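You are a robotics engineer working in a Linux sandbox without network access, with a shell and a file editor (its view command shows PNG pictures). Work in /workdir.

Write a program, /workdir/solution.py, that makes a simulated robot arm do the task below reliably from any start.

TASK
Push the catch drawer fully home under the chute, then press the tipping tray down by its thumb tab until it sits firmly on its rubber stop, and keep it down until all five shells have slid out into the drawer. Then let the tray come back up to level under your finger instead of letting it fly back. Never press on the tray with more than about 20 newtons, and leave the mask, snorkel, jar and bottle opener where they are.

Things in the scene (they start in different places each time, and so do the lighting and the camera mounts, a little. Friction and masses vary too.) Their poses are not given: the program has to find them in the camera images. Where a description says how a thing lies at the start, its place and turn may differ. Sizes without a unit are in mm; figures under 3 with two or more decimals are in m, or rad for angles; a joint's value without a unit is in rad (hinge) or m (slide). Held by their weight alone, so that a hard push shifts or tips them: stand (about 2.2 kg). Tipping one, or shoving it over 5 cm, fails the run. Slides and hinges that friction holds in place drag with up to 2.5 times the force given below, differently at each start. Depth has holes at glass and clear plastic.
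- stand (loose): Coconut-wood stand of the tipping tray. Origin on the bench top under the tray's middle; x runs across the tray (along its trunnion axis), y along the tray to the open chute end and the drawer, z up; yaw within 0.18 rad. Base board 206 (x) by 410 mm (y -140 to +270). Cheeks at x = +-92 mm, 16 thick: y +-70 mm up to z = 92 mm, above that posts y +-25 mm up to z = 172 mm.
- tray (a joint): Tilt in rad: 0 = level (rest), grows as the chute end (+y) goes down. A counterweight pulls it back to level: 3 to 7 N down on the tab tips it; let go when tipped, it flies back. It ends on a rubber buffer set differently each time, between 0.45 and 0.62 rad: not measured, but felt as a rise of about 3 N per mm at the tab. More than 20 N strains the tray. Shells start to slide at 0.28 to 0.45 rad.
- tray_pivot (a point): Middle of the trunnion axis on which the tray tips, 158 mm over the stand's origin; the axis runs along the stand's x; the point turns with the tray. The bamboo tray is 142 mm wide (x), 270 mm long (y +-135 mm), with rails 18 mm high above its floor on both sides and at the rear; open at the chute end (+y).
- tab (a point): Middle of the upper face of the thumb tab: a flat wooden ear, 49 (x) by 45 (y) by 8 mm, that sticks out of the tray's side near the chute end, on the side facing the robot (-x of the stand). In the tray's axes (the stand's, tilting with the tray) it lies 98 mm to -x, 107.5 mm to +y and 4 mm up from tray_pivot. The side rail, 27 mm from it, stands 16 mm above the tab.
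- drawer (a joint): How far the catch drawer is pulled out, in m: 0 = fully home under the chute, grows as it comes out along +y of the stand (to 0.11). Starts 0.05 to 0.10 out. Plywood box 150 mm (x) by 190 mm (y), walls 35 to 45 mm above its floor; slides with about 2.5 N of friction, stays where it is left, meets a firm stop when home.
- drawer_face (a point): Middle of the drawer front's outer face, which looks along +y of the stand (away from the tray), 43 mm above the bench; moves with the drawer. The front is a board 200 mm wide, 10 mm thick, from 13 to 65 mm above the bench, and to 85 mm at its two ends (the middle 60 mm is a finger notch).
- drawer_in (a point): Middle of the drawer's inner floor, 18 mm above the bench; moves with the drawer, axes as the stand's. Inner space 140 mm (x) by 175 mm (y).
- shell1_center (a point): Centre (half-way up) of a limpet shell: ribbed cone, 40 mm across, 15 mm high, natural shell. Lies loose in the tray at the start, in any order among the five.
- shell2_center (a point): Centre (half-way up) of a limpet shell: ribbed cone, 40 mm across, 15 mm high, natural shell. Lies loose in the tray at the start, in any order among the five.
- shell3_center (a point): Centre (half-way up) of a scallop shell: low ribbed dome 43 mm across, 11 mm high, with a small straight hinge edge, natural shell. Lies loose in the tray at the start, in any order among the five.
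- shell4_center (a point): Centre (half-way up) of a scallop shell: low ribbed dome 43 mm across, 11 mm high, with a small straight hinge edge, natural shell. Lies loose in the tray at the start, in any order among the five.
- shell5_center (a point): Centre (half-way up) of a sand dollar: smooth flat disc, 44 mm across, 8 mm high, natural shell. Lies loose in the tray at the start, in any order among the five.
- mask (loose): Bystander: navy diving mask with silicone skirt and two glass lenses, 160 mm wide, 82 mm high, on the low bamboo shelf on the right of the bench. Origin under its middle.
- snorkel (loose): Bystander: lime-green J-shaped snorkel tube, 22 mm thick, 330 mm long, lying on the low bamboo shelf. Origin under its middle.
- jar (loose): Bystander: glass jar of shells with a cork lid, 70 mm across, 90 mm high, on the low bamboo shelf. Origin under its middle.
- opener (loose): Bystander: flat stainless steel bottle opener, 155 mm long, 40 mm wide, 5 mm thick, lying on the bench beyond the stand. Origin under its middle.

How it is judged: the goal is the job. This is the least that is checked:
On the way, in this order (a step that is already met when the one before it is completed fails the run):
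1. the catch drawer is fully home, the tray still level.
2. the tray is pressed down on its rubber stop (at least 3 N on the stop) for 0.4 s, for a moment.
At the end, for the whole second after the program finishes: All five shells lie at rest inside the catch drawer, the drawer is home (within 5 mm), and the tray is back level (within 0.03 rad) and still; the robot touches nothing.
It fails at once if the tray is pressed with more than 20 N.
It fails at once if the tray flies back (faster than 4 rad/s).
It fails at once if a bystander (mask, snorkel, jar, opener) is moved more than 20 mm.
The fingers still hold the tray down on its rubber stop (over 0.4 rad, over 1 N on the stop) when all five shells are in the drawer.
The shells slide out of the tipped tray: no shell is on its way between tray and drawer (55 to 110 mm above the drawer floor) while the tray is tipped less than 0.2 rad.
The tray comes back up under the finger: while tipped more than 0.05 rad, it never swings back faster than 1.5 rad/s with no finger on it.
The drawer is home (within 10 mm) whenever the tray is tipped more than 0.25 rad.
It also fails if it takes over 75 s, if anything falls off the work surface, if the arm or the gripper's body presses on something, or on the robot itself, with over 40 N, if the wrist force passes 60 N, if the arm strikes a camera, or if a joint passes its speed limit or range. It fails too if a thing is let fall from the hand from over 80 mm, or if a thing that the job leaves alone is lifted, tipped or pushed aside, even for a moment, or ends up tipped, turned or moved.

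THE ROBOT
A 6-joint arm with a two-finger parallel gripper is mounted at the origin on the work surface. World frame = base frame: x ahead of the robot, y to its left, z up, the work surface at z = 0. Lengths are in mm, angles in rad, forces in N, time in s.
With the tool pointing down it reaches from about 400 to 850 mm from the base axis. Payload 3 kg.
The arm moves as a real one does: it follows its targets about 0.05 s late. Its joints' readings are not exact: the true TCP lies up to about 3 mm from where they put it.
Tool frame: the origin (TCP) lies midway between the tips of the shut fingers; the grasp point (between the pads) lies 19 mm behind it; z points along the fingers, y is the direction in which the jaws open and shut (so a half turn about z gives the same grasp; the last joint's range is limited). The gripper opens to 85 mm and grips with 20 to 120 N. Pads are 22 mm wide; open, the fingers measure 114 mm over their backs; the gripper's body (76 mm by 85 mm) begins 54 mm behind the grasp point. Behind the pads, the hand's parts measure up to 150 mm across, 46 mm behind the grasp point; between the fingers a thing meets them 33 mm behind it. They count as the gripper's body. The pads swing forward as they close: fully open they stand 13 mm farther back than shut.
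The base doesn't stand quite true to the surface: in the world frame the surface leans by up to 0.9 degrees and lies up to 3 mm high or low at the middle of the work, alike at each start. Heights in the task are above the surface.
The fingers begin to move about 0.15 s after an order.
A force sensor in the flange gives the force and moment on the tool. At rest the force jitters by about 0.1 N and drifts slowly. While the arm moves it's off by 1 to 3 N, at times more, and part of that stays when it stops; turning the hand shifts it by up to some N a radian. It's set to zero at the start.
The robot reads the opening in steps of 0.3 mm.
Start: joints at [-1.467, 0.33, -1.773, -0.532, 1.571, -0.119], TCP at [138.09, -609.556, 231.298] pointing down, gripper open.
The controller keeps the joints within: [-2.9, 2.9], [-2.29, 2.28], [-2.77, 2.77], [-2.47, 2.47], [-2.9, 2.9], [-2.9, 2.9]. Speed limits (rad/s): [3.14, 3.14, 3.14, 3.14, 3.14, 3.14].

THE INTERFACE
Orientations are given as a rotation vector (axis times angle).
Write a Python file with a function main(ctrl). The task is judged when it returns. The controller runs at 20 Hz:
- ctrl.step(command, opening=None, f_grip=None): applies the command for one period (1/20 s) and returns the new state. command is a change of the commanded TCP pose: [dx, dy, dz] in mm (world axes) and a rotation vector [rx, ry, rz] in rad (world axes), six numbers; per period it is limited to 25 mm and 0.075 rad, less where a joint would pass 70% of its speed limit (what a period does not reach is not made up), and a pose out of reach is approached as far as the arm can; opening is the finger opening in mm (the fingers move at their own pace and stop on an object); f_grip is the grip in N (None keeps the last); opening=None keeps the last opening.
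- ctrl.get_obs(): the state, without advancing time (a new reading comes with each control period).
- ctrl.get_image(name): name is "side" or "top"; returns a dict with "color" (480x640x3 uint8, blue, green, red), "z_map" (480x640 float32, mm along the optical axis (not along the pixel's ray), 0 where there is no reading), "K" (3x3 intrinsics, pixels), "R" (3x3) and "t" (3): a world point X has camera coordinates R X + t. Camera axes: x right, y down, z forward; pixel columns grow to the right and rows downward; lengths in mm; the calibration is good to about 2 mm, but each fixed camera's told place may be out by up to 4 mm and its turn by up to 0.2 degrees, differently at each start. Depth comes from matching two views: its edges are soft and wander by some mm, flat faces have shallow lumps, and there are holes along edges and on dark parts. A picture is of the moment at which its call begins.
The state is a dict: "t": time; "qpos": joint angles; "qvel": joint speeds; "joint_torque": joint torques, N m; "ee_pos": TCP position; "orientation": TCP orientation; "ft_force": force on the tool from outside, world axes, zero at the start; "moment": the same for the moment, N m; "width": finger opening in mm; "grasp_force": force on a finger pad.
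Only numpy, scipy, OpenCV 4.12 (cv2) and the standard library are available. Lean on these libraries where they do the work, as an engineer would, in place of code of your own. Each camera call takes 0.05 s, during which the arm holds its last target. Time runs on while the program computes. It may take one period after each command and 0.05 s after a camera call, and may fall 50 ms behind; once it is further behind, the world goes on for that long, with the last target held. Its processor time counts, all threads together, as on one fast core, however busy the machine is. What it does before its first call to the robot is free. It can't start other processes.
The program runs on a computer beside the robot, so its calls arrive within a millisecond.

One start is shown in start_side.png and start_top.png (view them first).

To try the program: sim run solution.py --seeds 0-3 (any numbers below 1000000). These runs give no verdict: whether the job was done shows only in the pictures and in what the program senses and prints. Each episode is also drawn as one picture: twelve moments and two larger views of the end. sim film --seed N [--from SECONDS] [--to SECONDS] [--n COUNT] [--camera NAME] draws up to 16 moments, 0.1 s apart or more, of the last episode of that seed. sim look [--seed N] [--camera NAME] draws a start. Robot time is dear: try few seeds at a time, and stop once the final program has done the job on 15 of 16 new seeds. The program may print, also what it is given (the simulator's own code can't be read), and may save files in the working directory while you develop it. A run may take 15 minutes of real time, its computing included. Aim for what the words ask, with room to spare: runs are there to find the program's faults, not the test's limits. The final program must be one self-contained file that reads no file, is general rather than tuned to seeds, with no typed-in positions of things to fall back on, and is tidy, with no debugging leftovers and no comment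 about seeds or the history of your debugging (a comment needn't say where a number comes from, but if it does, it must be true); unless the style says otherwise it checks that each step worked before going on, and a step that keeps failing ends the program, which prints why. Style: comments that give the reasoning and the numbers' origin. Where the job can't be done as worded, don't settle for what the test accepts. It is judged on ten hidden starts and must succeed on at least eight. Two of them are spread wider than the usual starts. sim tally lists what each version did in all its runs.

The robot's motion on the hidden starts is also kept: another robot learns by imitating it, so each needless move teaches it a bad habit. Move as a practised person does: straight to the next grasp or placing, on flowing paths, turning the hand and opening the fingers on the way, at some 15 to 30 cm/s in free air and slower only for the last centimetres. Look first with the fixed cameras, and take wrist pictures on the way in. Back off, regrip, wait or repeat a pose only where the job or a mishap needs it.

View /workdir/start_side.png

View /workdir/start_top.png

```bash
cd /workdir; ls -la; sim --help; sim run --help; sim look --help; sim film --help; nproc; python3 -c "import matplotlib; print(1)"
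```

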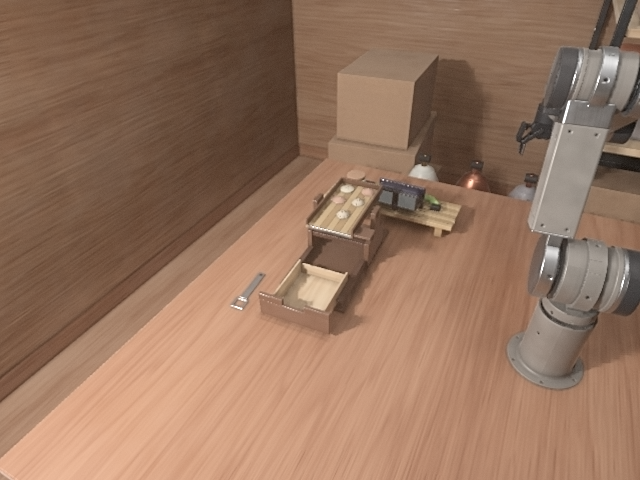

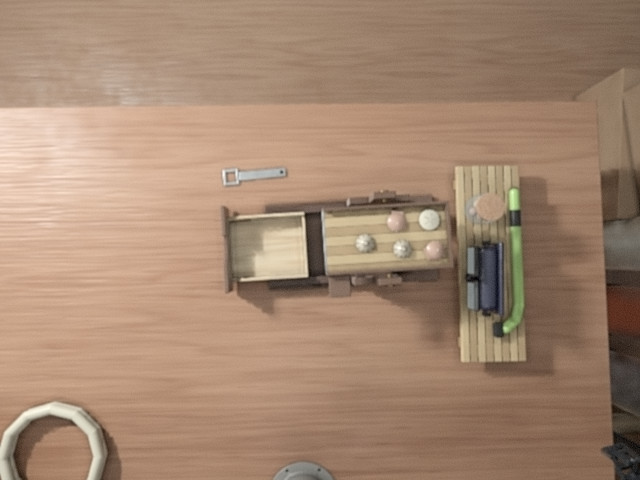

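```text
total 748
drwxr-xr-x  3 agent agent   4096 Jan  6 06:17 .
drwxr-xr-x 23 root  root    4096 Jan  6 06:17 ..
drwxr-xr-x  2 agent agent   4096 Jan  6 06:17 pics
-rw-r--r--  1 agent agent 380361 Jan  1  1970 start_side.png
-rw-r--r--  1 agent agent 370024 Jan  1  1970 start_top.png
usage: sim [-h] {run,look,film,tally} ...

positional arguments:
  {run,look,film,tally}

options:
  -h, --help            show this help message and exit
usage: sim run [-h] [--seeds SEEDS] [--film] program

positional arguments:
  program

options:
  -h, --help     show this help message and exit
  --seeds SEEDS
  --film
usage: sim look [-h] [--seed SEED] [--camera CAMERA]

options:
  -h, --help       show this help message and exit
  --seed SEED
  --camera CAMERA
usage: sim film [-h] [--seed SEED] [--from START] [--to STOP] [--n N]
                [--camera CAMERA]

options:
  -h, --help       show this help message and exit
  --seed SEED
  --from START
  --to STOP
  --n N
  --camera CAMERA
4
Traceback (most recent call last):
  File "<string>", line 1, in <module>
    import matplotlib; print(1)
    ^^^^^^^^^^^^^^^^^
ModuleNotFoundError: No module named 'matplotlib'
```

```bash
cd /workdir; mkdir -p data; cat > cap.py <<'E'
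import numpy as np, pickle, time, os
def main(ctrl):
    d={n:ctrl.get_image(n) for n in ("top","side")}
    d['obs']=ctrl.get_obs()
    print(d['obs'])
    for n in ("top","side"): print(d[n]['K'],d[n]['R'],d[n]['t'],-d[n]['R'].T@d[n]['t'])
    k=len(os.listdir('/workdir/data'))
    pickle.dump(d,open('/workdir/data/c%d_%d.pkl'%(k,int(abs(d['top']['t'][0])*1000)),'wb'))
E
sim run cap.py --seeds 0-5; ls data pics
```

```text
seed 0: ran (1.4 s)
  peaks (forces smoothed over 0.04 s; joint_speed as a share of its limit): {'wrist_N': 0.02, 'joint_speed': 0.0}
  printed:
    {'t': 0.1, 'qpos': array([-1.46698838,  0.33038337, -1.77328228, -0.53167255,  1.57080094,
           -0.11899892]), 'qvel': array([ 0.00059836, -0.00142467,  0.00155677,  0.00090093,  0.00027796,
            0.00147229]), 'joint_torque': array([-3.85962778e-02, -3.73139114e+01,  2.30604815e+01, -5.64507494e+00,
            6.59637268e-03,  3.99142266e-03]), 'ee_pos': array([ 138.07219279, -609.31186858,  230.72932727]), 'orientation': array([-2.45396655e+00,  1.96017190e+00,  1.31362240e-03]), 'ft_force': array([-0.00646146, -0.16211694,  0.05496881]), 'moment': array([-0.00304858, -0.00289716, -0.00255469]), 'grasp_force': 0.0, 'width': 85.488}
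    [[539.07195589   0.         318.53233561]
     [  0.         539.07195589 228.24722943]
     [  0.           0.           1.        ]] [[ 0.01253199 -0.9998883  -0.00814451]
     [-0.99769855 -0.0119609  -0.06674234]
     [ 0.06663747  0.00896218 -0.997737  ]] [ -46.69074998  621.73139792 1254.81662817] [ 537.26783898  -50.49495992 1293.09251635]
    [[440.50891841   0.         321.18644718]
     [  0.         440.50891841 241.82607881]
     [  0.           0.           1.        ]] [[-0.89364735 -0.44870746 -0.00748528]
     [-0.2661085   0.54326592 -0.79627157]
     [ 0.36135949 -0.70959408 -0.60489302]] [ 534.95868026  279.97608202 1070.81488212] [165.61930576 847.78238751 874.66975301]
seed 1: ran (1.4 s)
  peaks (forces smoothed over 0.04 s; joint_speed as a share of its limit): {'wrist_N': 0.02, 'joint_speed': 0.0}
  printed:
    {'t': 0.1, 'qpos': array([-1.46699179,  0.33038337, -1.7732828 , -0.53166822,  1.57079759,
           -0.11899884]), 'qvel': array([ 0.0015207 , -0.00070036,  0.00354506,  0.00331395,  0.00074669,
            0.00091119]), 'joint_torque': array([-4.78894927e-02, -3.73067477e+01,  2.30603118e+01, -5.63429293e+00,
           -2.23059811e-03,  7.41041512e-03]), 'ee_pos': array([ 138.06923863, -609.31124029,  230.72806282]), 'orientation': array([-2.45396228e+00,  1.96017548e+00,  1.32271235e-03]), 'ft_force': array([ 0.23690129, -0.04731229,  0.05532271]), 'moment': array([ 0.00202236,  0.00642084, -0.0019273 ]), 'grasp_force': 0.0, 'width': 85.488}
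    [[539.07195589   0.         318.53233561]
     [  0.         539.07195589 228.24722943]
     [  0.           0.           1.        ]] [[ 0.01426391 -0.99973002  0.01834181]
     [-0.99750626 -0.01549547 -0.06885607]
     [ 0.06912169 -0.01731391 -0.99745798]] [ -61.55117627  625.17272724 1235.67822857] [ 539.07949745  -30.45279019 1276.71300367]
    [[440.50891841   0.         321.18644718]
     [  0.         440.50891841 241.82607881]
     [  0.           0.           1.        ]] [[-0.90439298 -0.42667368 -0.00478665]
     [-0.2542625   0.54788493 -0.79697722]
     [ 0.34267173 -0.71956353 -0.6039904 ]] [ 529.53199295  276.61146722 1071.58249289] [182.03591019 845.45779245 870.21326296]
seed 2: ran (1.4 s)
  peaks (forces smoothed over 0.04 s; joint_speed as a share of its limit): {'wrist_N': 0.02, 'joint_speed': 0.0}
  printed:
    {'t': 0.1, 'qpos': array([-1.46699282,  0.33038128, -1.77328201, -0.53167116,  1.57080268,
           -0.11899593]), 'qvel': array([-5.66721672e-05,  1.47295861e-03, -7.97836770e-04,  1.05029537e-03,
            8.16585727e-05, -1.26073183e-03]), 'joint_torque': array([-5.29686424e-02, -3.72952889e+01,  2.30494276e+01, -5.62547155e+00,
           -1.84097461e-03, -6.94759437e-03]), 'ee_pos': array([ 138.06986693, -609.31232188,  230.73043519]), 'orientation': array([-2.45395885e+00,  1.96018069e+00,  1.31061484e-03]), 'ft_force': array([ 0.06092315, -0.092486  , -0.22295292]), 'moment': array([0.00014413, 0.00422925, 0.00279111]), 'grasp_force': 0.0, 'width': 85.488}
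    [[539.07195589   0.         318.53233561]
     [  0.         539.07195589 228.24722943]
     [  0.           0.           1.        ]] [[ 2.63464665e-03 -9.99310356e-01 -3.70387762e-02]
     [-9.98125015e-01 -3.62916909e-04 -6.12072085e-02]
     [ 6.11515554e-02  3.71305884e-02 -9.97437620e-01]] [ -12.27289105  612.19061577 1241.69154044] [ 535.14373341  -58.14699036 1275.52576124]
    [[440.50891841   0.         321.18644718]
     [  0.         440.50891841 241.82607881]
     [  0.           0.           1.        ]] [[-0.88705002 -0.46150068  0.01262498]
     [-0.28510534  0.52608226 -0.80121932]
     [ 0.36312148 -0.71432106 -0.59823759]] [ 531.22021012  301.15552173 1075.63997986] [166.49195876 855.07820075 878.0732455 ]
seed 3: ran (1.4 s)
  peaks (forces smoothed over 0.04 s; joint_speed as a share of its limit): {'wrist_N': 0.02, 'joint_speed': 0.0}
  printed:
    {'t': 0.1, 'qpos': array([-1.46699086,  0.33038452, -1.77328383, -0.53167015,  1.57080028,
           -0.11899851]), 'qvel': array([-0.00017254, -0.00102657, -0.0015129 ,  0.00102744,  0.00217393,
            0.00107993]), 'joint_torque': array([-4.49749911e-02, -3.73165934e+01,  2.30573006e+01, -5.64329117e+00,
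           -8.59573014e-03,  9.92611392e-04]), 'ee_pos': array([ 138.07041043, -609.31103372,  230.72727402]), 'orientation': array([-2.45396124e+00,  1.96017345e+00,  1.31998815e-03]), 'ft_force': array([-0.13821655, -0.01273979, -0.07622012]), 'moment': array([-0.00272824,  0.00334859,  0.00711159]), 'grasp_force': 0.0, 'width': 85.488}
    [[539.07195589   0.         318.53233561]
     [  0.         539.07195589 228.24722943]
     [  0.           0.           1.        ]] [[ 0.01393397 -0.99977006 -0.0162997 ]
     [-0.99954755 -0.01349259 -0.0268822 ]
     [ 0.0266561   0.0166669  -0.99950571]] [ -49.86001624  598.86892231 1293.16627998] [ 564.82194354  -63.32132529 1307.81329587]
    [[440.50891841   0.         321.18644718]
     [  0.         440.50891841 241.82607881]
     [  0.           0.           1.        ]] [[-0.8959903  -0.44400421  0.00785148]
     [-0.27856955  0.54820204 -0.78858958]
     [ 0.3458329  -0.7087558  -0.61486976]] [ 536.53422283  266.21475152 1077.2839755 ] [182.32854485 855.81525121 868.11093047]
seed 4: ran (1.4 s)
  peaks (forces smoothed over 0.04 s; joint_speed as a share of its limit): {'wrist_N': 0.02, 'joint_speed': 0.0}
  printed:
    {'t': 0.1, 'qpos': array([-1.46698833,  0.33038671, -1.7732835 , -0.53166854,  1.57080221,
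           -0.11899806]), 'qvel': array([ 7.25083305e-04, -2.50213505e-05,  2.08865013e-03, -1.25320505e-03,
           -6.50311081e-04, -7.53081818e-04]), 'joint_torque': array([-5.86621942e-02, -3.73053534e+01,  2.30597456e+01, -5.63331154e+00,
            1.62318218e-02, -7.72902220e-04]), 'ee_pos': array([ 138.07235114, -609.31030593,  230.72571283]), 'orientation': array([-2.45396029e+00,  1.96016853e+00,  1.32164350e-03]), 'ft_force': array([-0.10771152, -0.06163235, -0.04265267]), 'moment': array([-0.0022842 ,  0.00062595,  0.00207901]), 'grasp_force': 0.0, 'width': 85.488}
    [[539.07195589   0.         318.53233561]
     [  0.         539.07195589 228.24722943]
     [  0.           0.           1.        ]] [[-0.02700368 -0.99959959 -0.0084533 ]
     [-0.99756778  0.02749047 -0.06405313]
     [ 0.06425987  0.00670307 -0.99791069]] [ -32.27714024  637.69677021 1262.51623598] [ 554.14501832  -58.25753434 1300.45207101]
    [[440.50891841   0.         321.18644718]
     [  0.         440.50891841 241.82607881]
     [  0.           0.           1.        ]] [[-0.88926062 -0.45714707 -0.01523544]
     [-0.2644311   0.54098957 -0.7983774 ]
     [ 0.3732181  -0.70593686 -0.60196462]] [ 546.69060683  273.64641323 1068.58964205] [159.69404902 856.23496569 870.05534099]
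seed 5: ran (1.4 s)
  peaks (forces smoothed over 0.04 s; joint_speed as a share of its limit): {'wrist_N': 0.02, 'joint_speed': 0.0}
  printed:
    {'t': 0.1, 'qpos': array([-1.46698992,  0.33038645, -1.77328243, -0.53166742,  1.5707992 ,
           -0.1189965 ]), 'qvel': array([ 5.78217809e-04, -8.40450473e-04, -2.82552732e-03, -1.11328944e-03,
           -1.99420526e-03,  3.09794838e-07]), 'joint_torque': array([-4.50281886e-02, -3.73109717e+01,  2.30410408e+01, -5.63154934e+00,
            5.77378584e-03, -7.27369350e-03]), 'ee_pos': array([ 138.07071726, -609.31076609,  230.72615144]), 'orientation': array([-2.45395896e+00,  1.96017381e+00,  1.32479236e-03]), 'ft_force': array([ 0.05956246,  0.06782739, -0.1151828 ]), 'moment': array([0.00494479, 0.00567436, 0.00056412]), 'grasp_force': 0.0, 'width': 85.488}
    [[539.07195589   0.         318.53233561]
     [  0.         539.07195589 228.24722943]
     [  0.           0.           1.        ]] [[-0.00554402 -0.9999833  -0.00163284]
     [-0.99840675  0.00562696 -0.05614525]
     [ 0.05615351  0.00131897 -0.99842128]] [ -45.12431418  614.81911339 1275.56475711] [ 541.96195356  -50.26555155 1307.99648727]
    [[440.50891841   0.         321.18644718]
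     [  0.         440.50891841 241.82607881]
     [  0.           0.           1.        ]] [[-0.90349119 -0.42831348 -0.01585064]
     [-0.25199055  0.56074085 -0.78871444]
     [ 0.34670512 -0.70860233 -0.61455536]] [ 531.65598083  269.51330537 1084.46714195] [172.27098522 845.04424504 887.46122014]
6 run
data:
c0_46690.pkl
c1_49860.pkl
c2_61551.pkl
c3_12272.pkl
c4_32277.pkl
c5_45124.pkl

pics:
```

```bash
cd /workdir; cat > v.py <<'E'
import numpy as np,cv2,pickle,glob
def cloud(im):
    z=im['z_map'];v,u=np.indices(z.shape);K=im['K']
    P=np.stack([(u-K[0,2])/K[0,0]*z,(v-K[1,2])/K[1,1]*z,z],-1)
    return (P-im['t'])@im['R'], z>0
rows=[]
for f in sorted(glob.glob('data/*.pkl'))[:6]:
    d=pickle.load(open(f,'rb'));r=[]
    for n,sl in(('top',np.s_[140:340,180:540]),('side',np.s_[160:360,180:540])):
        P,ok=cloud(d[n])
        h=cv2.applyColorMap(np.clip((P[...,2]+10)*255/200,0,255).astype('u1'),cv2.COLORMAP_TURBO);h[~ok]=0
        r+= [d[n]['color'][sl],h[sl]]
    rows.append(np.hstack(r))
cv2.imwrite('pics/a.png',np.vstack(rows))
d=pickle.load(open(sorted(glob.glob('data/*.pkl'))[0],'rb'));r=[]
for n,sl in(('top',np.s_[170:320,200:480]),('side',np.s_[170:340,200:480])):
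    P,ok=cloud(d[n])
    h=cv2.applyColorMap(np.clip((P[...,2]+10)*255/200,0,255).astype('u1'),cv2.COLORMAP_TURBO);h[~ok]=0
    r.append(cv2.resize(np.hstack([d[n]['color'][sl],h[sl]]),None,fx=3,fy=3,interpolation=cv2.INTER_CUBIC))
cv2.imwrite('pics/b.png',np.vstack(r))
E
python3 v.py
```

View /workdir/pics/a.png

View /workdir/pics/b.png

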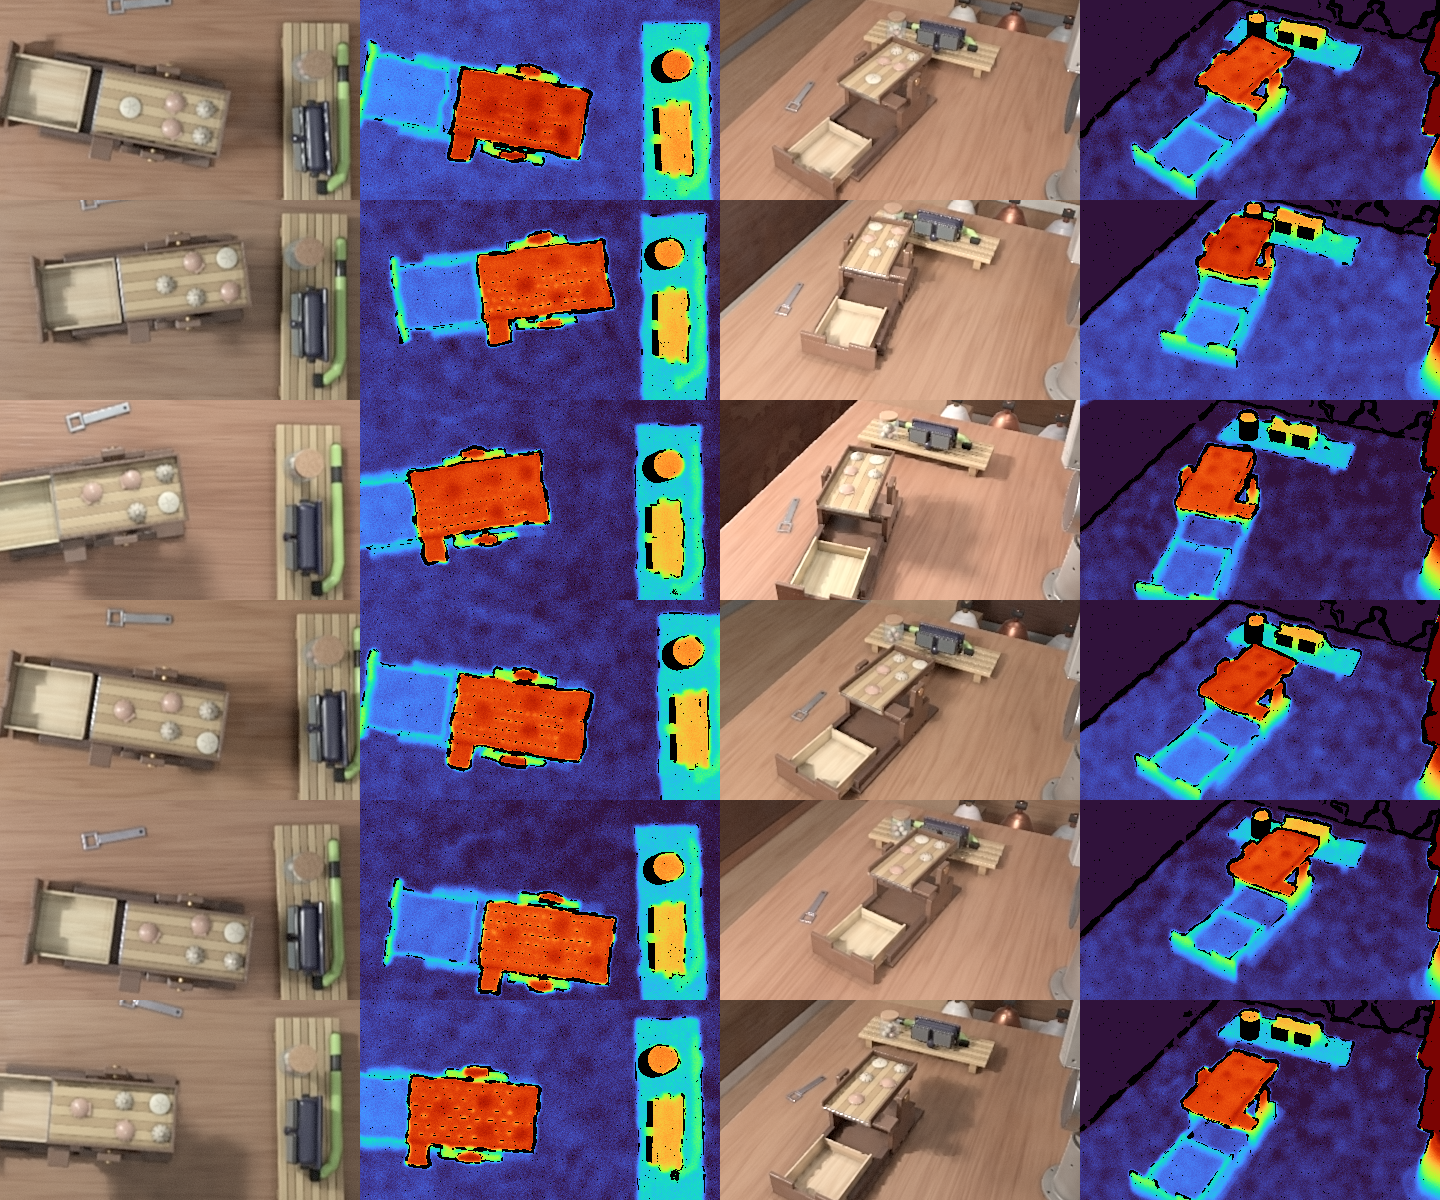

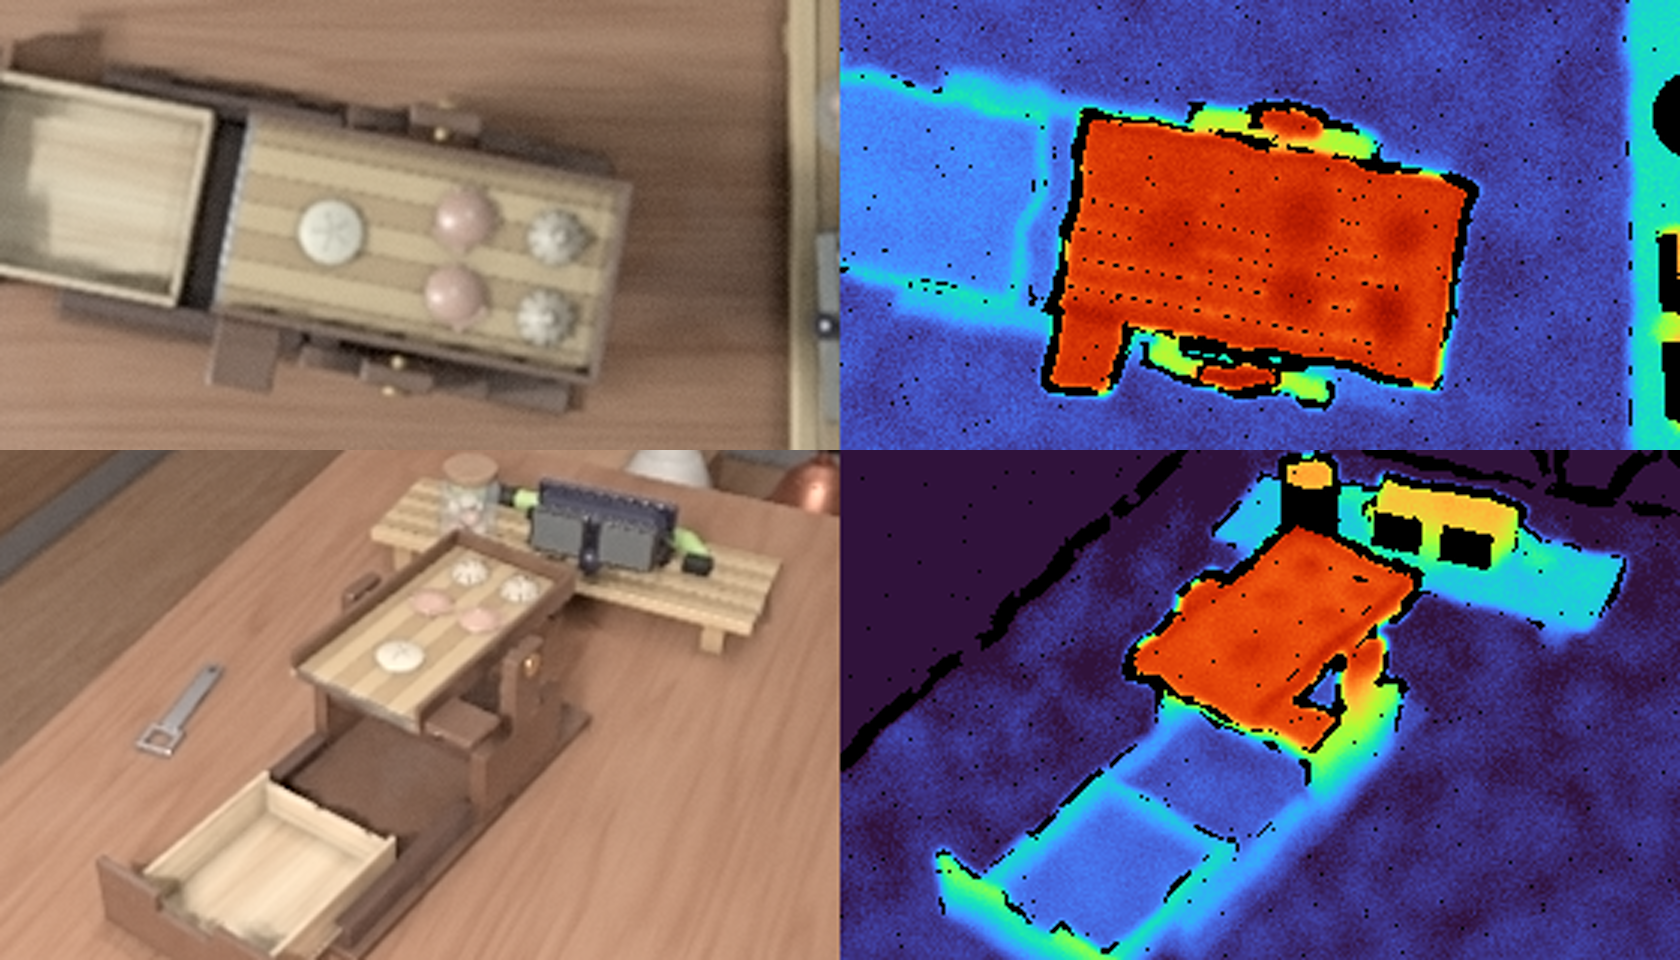

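```bash
cd /workdir; cat > p.py <<'E'
import numpy as np,cv2,pickle,glob,time
from scipy import ndimage, optimize
from v import cloud
def plane(P,ok):
    Q=P[::4,::4][ok[::4,::4]]
    Q=Q[(Q[:,0]>250)&(Q[:,0]<800)&(abs(Q[:,1])<500)&(abs(Q[:,2])<25)]
    A=np.c_[Q[:,:2],np.ones(len(Q))];k=np.ones(len(Q),bool)
    for tol in(8,5,3,3):
        c=np.linalg.lstsq(A[k],Q[k,2],rcond=None)[0];k=abs(A@c-Q[:,2])<tol
    return c
out=[]
for f in sorted(glob.glob('data/*.pkl'))[:6]:
    d=pickle.load(open(f,'rb'))
    P,ok=cloud(d['top']);c=plane(P,ok);Ps,oks=cloud(d['side']);cs=plane(Ps,oks)
    print('plane',c,c@[600,50,1],cs,cs@[600,50,1])
    h=P[...,2]-P[...,:2]@c[:2]-c[2]
    m=(ok&(h>140)&(h<195)&(P[...,0]>300)).astype('u1')
    m=cv2.morphologyEx(m,cv2.MORPH_CLOSE,np.ones((3,3)))
    m2=cv2.morphologyEx(m,cv2.MORPH_OPEN,cv2.getStructuringElement(2,(31,31)))
    Q=P[(m2>0)&ok&(h>140)]
    (cx,cy),(w,l),a=cv2.minAreaRect(Q[:,:2].astype('f4'));a=np.radians(a)
    if w>l:a-=np.pi/2;w,l=l,w
    print(cx,cy,w,l,a,np.median(h[(m2>0)&ok]))
    R=np.array([[np.cos(a),-np.sin(a)],[np.sin(a),np.cos(a)]])
    row=[]
    X,Y=np.meshgrid(np.arange(-150,150),np.arange(-170,430),indexing='ij')
    W=np.stack([X,Y],-1)@R.T+[cx,cy]
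    for z in(162,65):
        W3=np.dstack([W,W@c[:2]+c[2]+z]);im=d['top'];p=(W3@im['R'].T+im['t'])@im['K'].T;p=(p[...,:2]/p[...,2:]).astype('f4')
        row.append(cv2.remap(im['color'],p,None,cv2.INTER_CUBIC))
    img=np.zeros((300,600,3),'u1')
    for PP,o,cc,col in((P,ok,c,(0,255,0)),(Ps,oks,cs,(0,128,255))):
        Q=PP[o];L=(Q[:,:2]-[cx,cy])@R;hh=Q[:,2]-Q[:,:2]@cc[:2]-cc[2]
        k=(abs(L[:,0])<60)&(L[:,1]>-170)&(L[:,1]<429)&(hh>-20)&(hh<250)
        img[(270-hh[k]).astype(int),(L[k,1]+170).astype(int)]=col
    row.append(img)
    r=np.hstack(row)
    for y in range(-100,401,100):
        for o in(0,600,1200): r[:8,y+170+o]=255
    for o in(0,):
        cv2.rectangle(r,(35,79),(305,221),(255,0,0));cv2.rectangle(r,(255,28),(300,77),(255,0,0))
    out.append(r)
cv2.imwrite('pics/a.png',np.vstack(out[:4]))
E
sed -i 's/^rows=\[\]/if __name__!="__main__": glob=type("g",(),{"glob":staticmethod(lambda p:[])})\nrows=[]/' v.py; head -5 v.py > v2.py; mv v2.py v.py; python3 p.py
```

View /workdir/pics/a.png

```text
plane [-2.24936814e-03  5.94539216e-03  6.05230716e+00] 4.999955883028692 [-0.00252788  0.00712448 -1.79376172] -2.9542674371562008
563.1472778320312 -87.67179870605469 143.6824188232422 268.9635314941406 -0.17130370921965743 159.74180227068047
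plane [-0.00320261  0.00582821  0.12681727] -1.5033367974116638 [3.89013864e-04 4.44848402e-03 4.25814621e+00] 4.713978732131544
614.2656860351562 -140.0692901611328 146.2384033203125 270.81036376953125 0.16049473730335276 159.77381638186745
plane [ 2.37350808e-04  1.11262829e-02 -1.03229078e+00] -0.33356615343388973 [-6.69951220e-04  7.19579789e-03 -5.28466991e+00] -5.326850750063932
602.1315307617188 -7.9290924072265625 143.98341369628906 271.6716613769531 0.20798715533884482 159.36245899352681
plane [-0.00084057  0.00781185 -0.42180452] -0.5355545729064619 [ 0.00292736  0.0060528  -0.332723  ] 1.7263306306623034
544.467041015625 -59.79087829589844 147.5320281982422 271.62994384765625 -0.13645824372678805 159.0715239879226
plane [-0.00222305  0.00733068 -2.10984904] -3.0771423835059015 [-9.43119153e-04  6.30607147e-03 -1.80306822e+00] -2.053636135526072
511.6241455078125 -150.1094970703125 146.83348083496094 275.2447814941406 -0.12822374963626304 159.32434782611486
plane [-5.12145676e-04  7.62533611e-03  1.06494710e+00] 1.1389264963928833 [-2.62444620e-04  7.65575342e-03 -3.39227183e+00] -3.166950929188878
552.13671875 9.014495849609375 142.9074249267578 270.06866455078125 -0.07795964669627109 159.01200742948564
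```

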